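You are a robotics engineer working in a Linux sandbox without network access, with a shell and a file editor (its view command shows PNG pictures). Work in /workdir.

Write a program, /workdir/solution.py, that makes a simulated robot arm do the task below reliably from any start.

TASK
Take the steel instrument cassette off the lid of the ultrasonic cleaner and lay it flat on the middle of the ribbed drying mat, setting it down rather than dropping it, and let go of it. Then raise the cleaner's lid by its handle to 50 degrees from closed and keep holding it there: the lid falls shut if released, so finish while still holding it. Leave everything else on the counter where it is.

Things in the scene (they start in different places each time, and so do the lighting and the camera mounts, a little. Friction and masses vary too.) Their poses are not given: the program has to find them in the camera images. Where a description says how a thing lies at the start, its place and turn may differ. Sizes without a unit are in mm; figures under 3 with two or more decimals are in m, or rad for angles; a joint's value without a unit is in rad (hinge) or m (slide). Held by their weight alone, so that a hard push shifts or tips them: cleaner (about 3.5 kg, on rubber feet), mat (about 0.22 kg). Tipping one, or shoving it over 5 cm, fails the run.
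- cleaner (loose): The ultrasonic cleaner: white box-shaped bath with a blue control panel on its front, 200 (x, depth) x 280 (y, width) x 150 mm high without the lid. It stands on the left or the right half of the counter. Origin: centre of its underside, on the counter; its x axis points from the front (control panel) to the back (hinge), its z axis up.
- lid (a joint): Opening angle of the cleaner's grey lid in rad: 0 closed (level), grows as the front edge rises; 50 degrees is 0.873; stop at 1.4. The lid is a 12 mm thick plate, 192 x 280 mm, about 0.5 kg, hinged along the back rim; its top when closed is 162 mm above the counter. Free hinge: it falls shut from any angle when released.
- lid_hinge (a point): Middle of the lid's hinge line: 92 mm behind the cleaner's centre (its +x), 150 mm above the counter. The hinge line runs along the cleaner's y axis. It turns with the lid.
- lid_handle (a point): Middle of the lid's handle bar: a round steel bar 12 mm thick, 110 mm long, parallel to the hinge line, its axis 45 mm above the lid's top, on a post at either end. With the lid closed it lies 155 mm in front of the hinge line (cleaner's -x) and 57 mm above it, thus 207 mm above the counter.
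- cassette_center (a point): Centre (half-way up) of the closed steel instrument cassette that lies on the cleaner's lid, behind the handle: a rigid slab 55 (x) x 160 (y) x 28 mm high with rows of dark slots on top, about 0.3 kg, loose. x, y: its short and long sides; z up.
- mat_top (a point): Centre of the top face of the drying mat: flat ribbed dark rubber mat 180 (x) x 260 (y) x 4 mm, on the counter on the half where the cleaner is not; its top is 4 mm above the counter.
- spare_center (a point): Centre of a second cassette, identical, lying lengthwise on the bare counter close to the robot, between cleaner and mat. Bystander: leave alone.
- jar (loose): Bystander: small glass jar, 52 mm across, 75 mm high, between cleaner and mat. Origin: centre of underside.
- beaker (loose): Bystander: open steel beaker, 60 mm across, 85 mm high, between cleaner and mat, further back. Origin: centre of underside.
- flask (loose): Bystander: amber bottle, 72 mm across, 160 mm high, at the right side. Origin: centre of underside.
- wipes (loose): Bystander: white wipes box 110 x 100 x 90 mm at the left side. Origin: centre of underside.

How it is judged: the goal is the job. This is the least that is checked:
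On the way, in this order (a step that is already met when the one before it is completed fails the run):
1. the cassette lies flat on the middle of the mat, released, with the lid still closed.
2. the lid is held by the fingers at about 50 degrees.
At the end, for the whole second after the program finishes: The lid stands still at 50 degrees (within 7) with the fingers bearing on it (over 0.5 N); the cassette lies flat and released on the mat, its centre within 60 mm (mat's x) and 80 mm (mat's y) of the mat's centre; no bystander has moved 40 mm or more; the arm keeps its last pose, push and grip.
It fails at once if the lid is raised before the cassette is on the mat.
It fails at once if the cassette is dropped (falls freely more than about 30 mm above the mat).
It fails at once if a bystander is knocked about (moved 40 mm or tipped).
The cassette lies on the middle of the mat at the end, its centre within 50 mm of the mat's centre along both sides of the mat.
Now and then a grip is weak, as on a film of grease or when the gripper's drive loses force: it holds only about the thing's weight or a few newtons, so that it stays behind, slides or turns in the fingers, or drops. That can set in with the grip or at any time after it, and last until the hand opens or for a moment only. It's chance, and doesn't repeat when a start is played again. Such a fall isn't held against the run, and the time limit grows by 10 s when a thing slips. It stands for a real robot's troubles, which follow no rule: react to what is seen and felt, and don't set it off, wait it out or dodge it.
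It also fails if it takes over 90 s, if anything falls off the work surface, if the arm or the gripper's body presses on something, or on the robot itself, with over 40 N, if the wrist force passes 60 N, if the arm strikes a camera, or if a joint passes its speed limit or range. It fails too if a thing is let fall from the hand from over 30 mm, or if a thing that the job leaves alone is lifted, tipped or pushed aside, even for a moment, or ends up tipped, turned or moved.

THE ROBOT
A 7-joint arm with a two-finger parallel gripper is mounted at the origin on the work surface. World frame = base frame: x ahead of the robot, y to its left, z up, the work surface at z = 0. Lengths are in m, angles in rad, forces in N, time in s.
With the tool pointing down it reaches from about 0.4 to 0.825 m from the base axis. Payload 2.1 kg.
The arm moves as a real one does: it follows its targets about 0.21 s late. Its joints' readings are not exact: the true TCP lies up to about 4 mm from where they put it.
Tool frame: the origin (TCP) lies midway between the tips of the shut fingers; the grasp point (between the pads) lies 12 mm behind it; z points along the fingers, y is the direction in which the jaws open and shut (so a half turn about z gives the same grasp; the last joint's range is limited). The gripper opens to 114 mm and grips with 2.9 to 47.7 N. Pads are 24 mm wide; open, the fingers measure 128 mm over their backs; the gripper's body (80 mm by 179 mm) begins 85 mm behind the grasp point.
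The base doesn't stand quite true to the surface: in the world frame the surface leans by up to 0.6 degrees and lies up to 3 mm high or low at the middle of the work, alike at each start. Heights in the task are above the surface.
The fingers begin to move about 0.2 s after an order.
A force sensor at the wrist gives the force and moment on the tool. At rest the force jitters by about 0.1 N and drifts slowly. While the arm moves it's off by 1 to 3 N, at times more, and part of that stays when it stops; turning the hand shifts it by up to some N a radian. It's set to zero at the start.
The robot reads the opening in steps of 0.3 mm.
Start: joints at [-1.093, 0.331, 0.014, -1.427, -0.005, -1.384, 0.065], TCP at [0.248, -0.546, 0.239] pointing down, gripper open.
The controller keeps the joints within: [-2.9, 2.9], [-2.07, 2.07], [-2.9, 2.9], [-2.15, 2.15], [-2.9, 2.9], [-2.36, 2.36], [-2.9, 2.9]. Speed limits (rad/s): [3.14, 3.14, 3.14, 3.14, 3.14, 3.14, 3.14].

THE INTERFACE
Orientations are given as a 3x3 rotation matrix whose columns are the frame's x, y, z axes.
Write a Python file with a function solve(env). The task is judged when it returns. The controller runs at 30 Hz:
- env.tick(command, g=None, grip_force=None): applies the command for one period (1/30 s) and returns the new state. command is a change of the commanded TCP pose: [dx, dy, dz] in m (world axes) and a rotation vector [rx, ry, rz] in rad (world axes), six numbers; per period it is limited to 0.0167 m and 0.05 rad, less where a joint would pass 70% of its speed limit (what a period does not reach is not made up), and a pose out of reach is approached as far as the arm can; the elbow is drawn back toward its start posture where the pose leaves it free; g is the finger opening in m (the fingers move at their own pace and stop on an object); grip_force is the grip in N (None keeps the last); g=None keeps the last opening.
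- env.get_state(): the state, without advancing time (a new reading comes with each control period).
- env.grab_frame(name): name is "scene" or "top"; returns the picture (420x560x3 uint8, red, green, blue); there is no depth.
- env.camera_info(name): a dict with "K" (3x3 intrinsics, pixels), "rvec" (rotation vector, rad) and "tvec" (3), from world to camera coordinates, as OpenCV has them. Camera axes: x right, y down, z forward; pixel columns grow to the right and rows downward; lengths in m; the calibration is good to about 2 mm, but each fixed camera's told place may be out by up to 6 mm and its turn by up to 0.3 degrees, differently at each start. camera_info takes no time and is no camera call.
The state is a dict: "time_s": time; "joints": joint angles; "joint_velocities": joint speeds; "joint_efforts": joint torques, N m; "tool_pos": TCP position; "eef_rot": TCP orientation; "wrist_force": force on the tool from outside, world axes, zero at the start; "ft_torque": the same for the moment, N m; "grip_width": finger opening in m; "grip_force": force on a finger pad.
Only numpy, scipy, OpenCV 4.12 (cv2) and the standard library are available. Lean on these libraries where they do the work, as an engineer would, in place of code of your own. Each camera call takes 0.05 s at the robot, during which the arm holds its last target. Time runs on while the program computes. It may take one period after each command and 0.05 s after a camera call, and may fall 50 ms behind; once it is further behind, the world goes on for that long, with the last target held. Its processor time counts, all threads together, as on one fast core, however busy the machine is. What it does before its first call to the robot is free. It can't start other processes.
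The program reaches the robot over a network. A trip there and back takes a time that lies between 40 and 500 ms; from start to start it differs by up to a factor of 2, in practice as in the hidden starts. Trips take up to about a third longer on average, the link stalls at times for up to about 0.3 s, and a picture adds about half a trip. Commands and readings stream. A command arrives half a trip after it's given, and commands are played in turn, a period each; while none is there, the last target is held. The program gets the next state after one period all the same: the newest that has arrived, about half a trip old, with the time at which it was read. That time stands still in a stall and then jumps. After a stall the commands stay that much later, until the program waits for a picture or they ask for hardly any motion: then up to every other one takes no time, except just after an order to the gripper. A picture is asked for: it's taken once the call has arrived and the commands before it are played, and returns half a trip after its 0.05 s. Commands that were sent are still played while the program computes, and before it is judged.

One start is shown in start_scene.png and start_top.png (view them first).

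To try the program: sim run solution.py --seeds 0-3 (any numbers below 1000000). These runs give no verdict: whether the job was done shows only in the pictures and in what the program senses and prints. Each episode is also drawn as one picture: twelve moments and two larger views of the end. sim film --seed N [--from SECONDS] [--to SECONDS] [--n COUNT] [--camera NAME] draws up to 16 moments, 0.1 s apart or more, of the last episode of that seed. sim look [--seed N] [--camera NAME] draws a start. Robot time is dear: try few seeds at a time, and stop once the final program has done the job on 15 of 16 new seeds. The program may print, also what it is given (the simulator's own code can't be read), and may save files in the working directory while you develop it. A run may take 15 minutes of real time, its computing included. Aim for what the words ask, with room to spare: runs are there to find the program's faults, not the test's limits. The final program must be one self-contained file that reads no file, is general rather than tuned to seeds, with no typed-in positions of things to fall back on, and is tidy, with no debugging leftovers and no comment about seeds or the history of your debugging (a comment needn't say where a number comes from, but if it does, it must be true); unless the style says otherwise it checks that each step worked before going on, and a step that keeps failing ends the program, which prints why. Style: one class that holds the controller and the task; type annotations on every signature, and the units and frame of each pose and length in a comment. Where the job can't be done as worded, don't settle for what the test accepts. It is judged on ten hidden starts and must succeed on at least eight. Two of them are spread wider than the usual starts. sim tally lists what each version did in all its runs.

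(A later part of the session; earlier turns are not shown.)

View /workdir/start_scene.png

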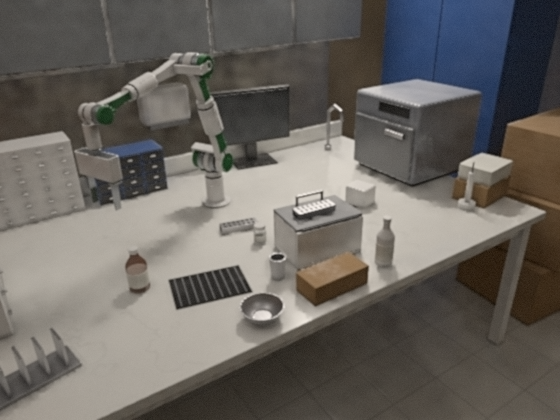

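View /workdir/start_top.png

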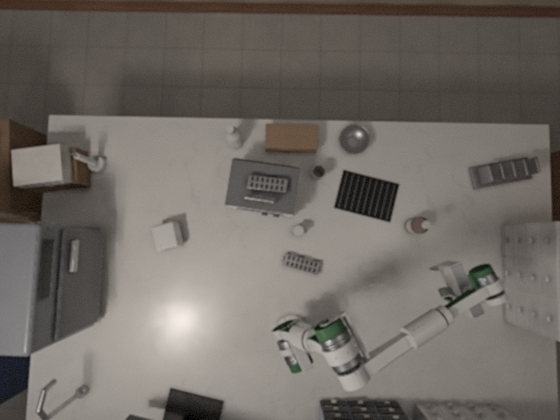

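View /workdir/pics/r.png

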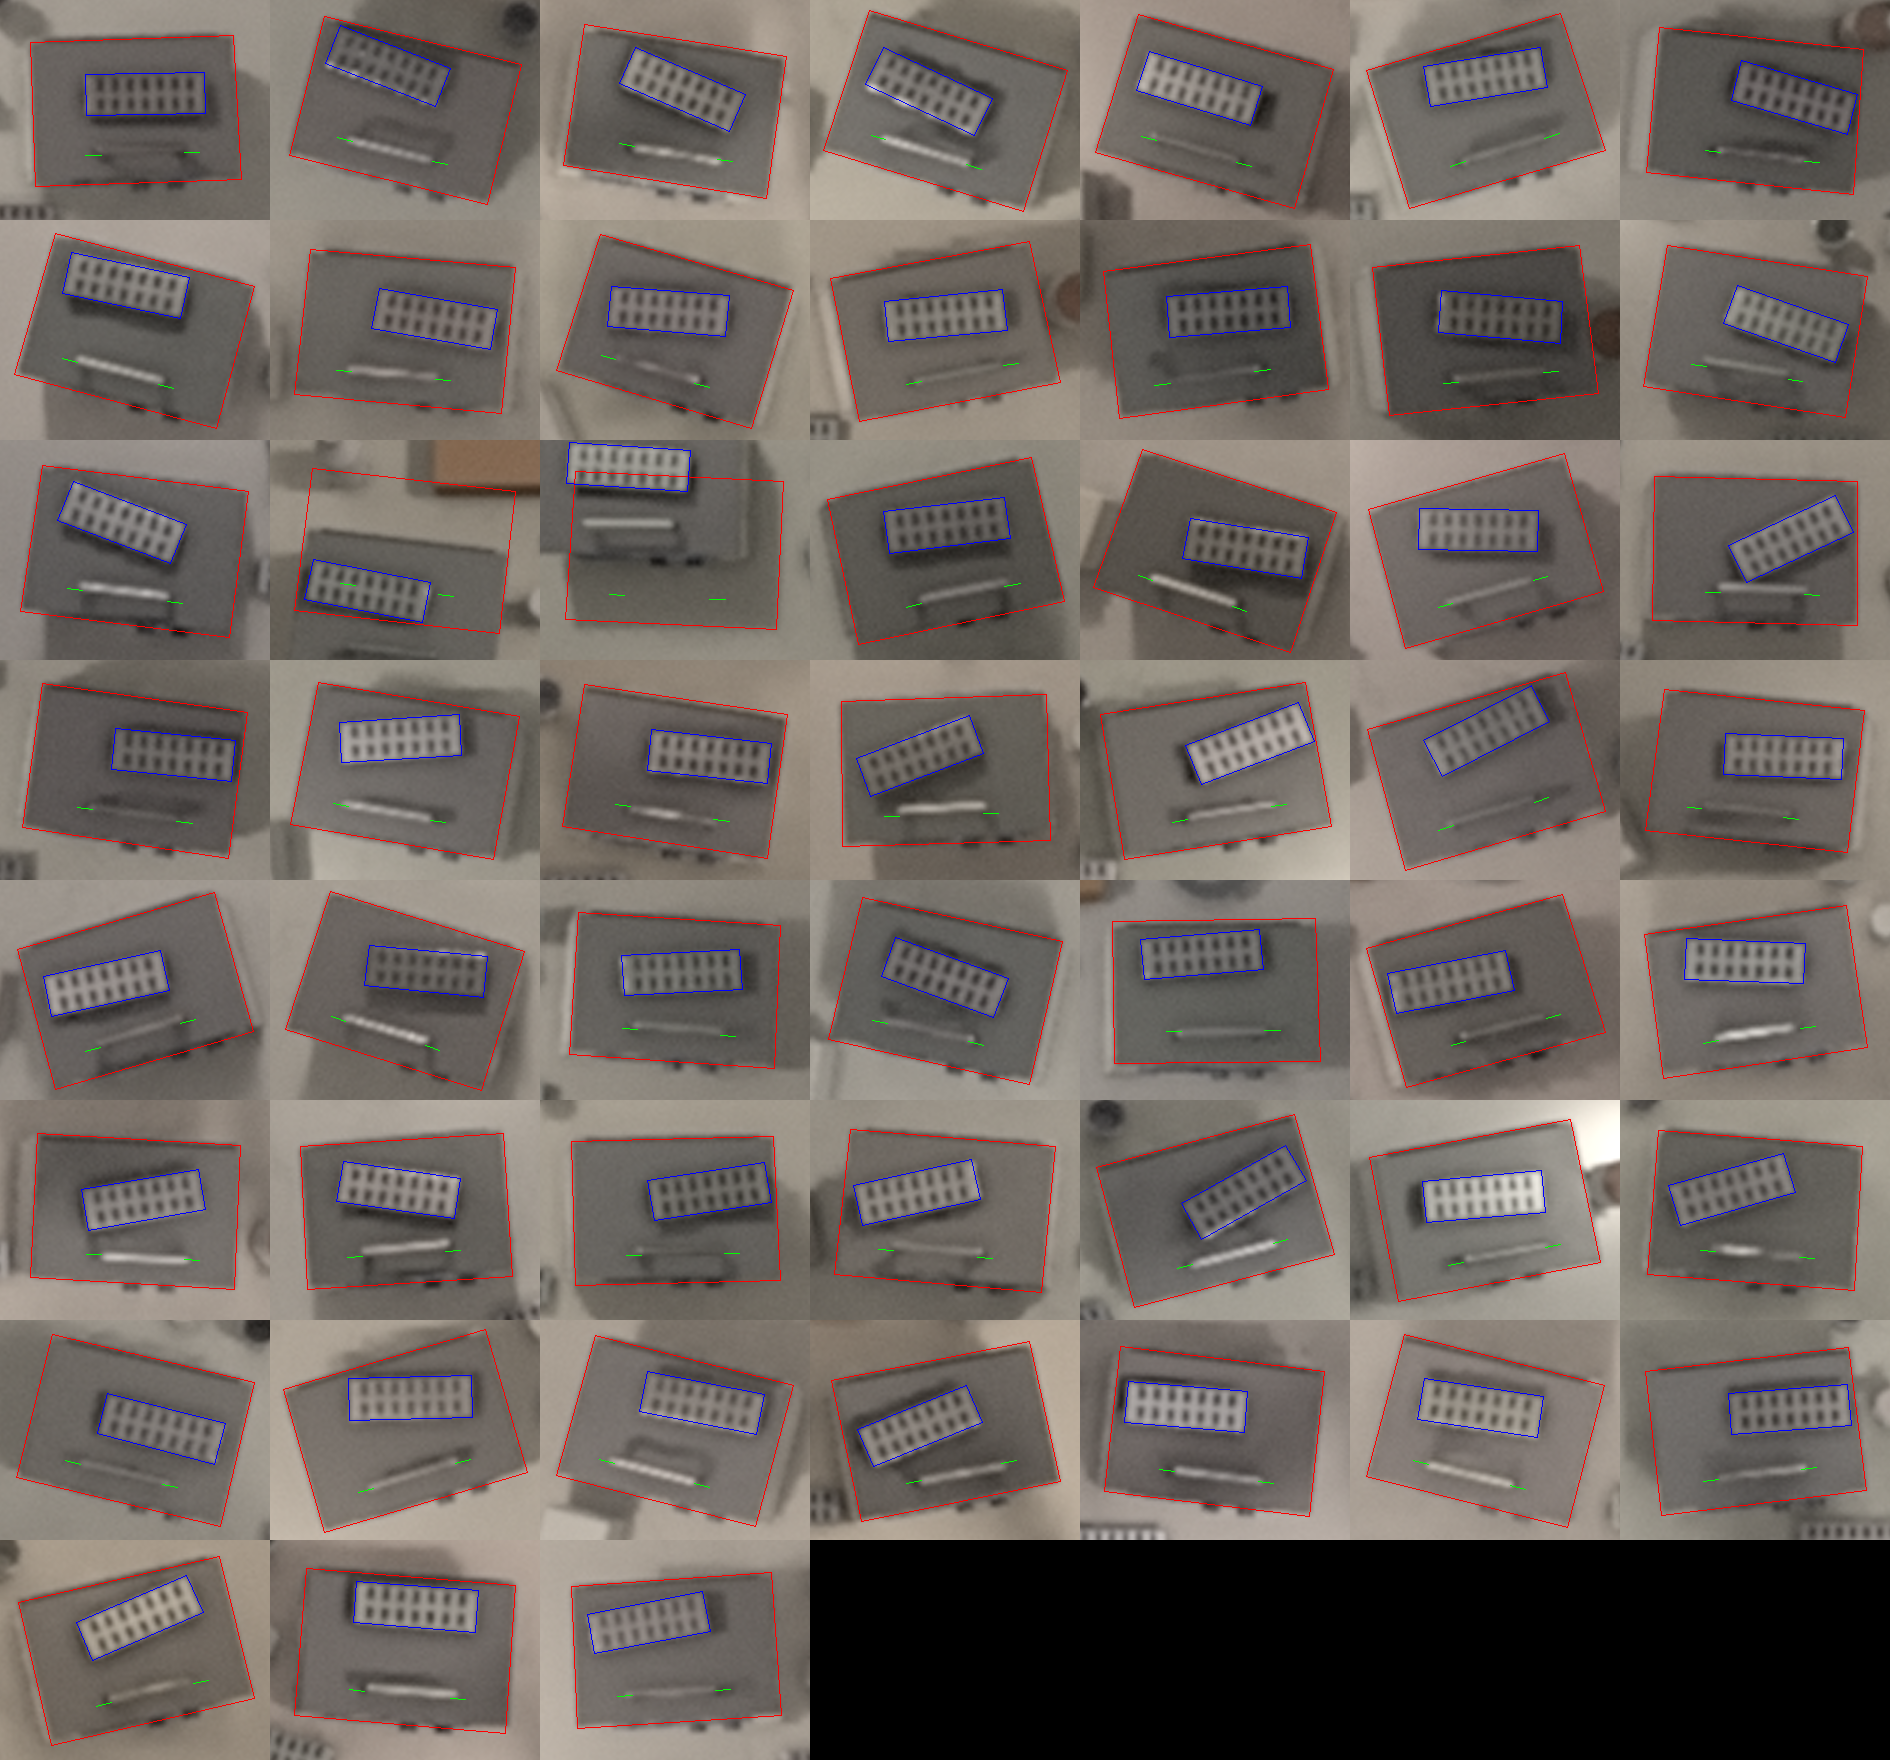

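```bash
cd /workdir; cat > t2.py <<'E'
import glob,pickle,numpy as np,cv2
fs=sorted(glob.glob('data/*.pkl'));o=[];o2=[]
for k in (13,15,16,19,27,48):
    d=pickle.load(open(fs[k],'rb'));im=d['top'][0][125:245,160:310]
    o.append(cv2.resize(np.clip(im[...,::-1]*1.4,0,255).astype(np.uint8),None,fx=4,fy=4,interpolation=cv2.INTER_CUBIC))
    l=np.log(cv2.GaussianBlur(im.astype(np.float32),(0,0),.8)+8);c=l[...,2]-l[...,0];c-=np.median(c)
    o2.append(cv2.resize(cv2.cvtColor(np.clip(128+c*900,0,255).astype(np.uint8),cv2.COLOR_GRAY2BGR),None,fx=4,fy=4,interpolation=cv2.INTER_CUBIC))
cv2.imwrite('pics/r.png',np.vstack([np.hstack(o[:3]),np.hstack(o2[:3]),np.hstack(o[3:]),np.hstack(o2[3:])]))
E
python3 t2.py
```

View /workdir/pics/r.png

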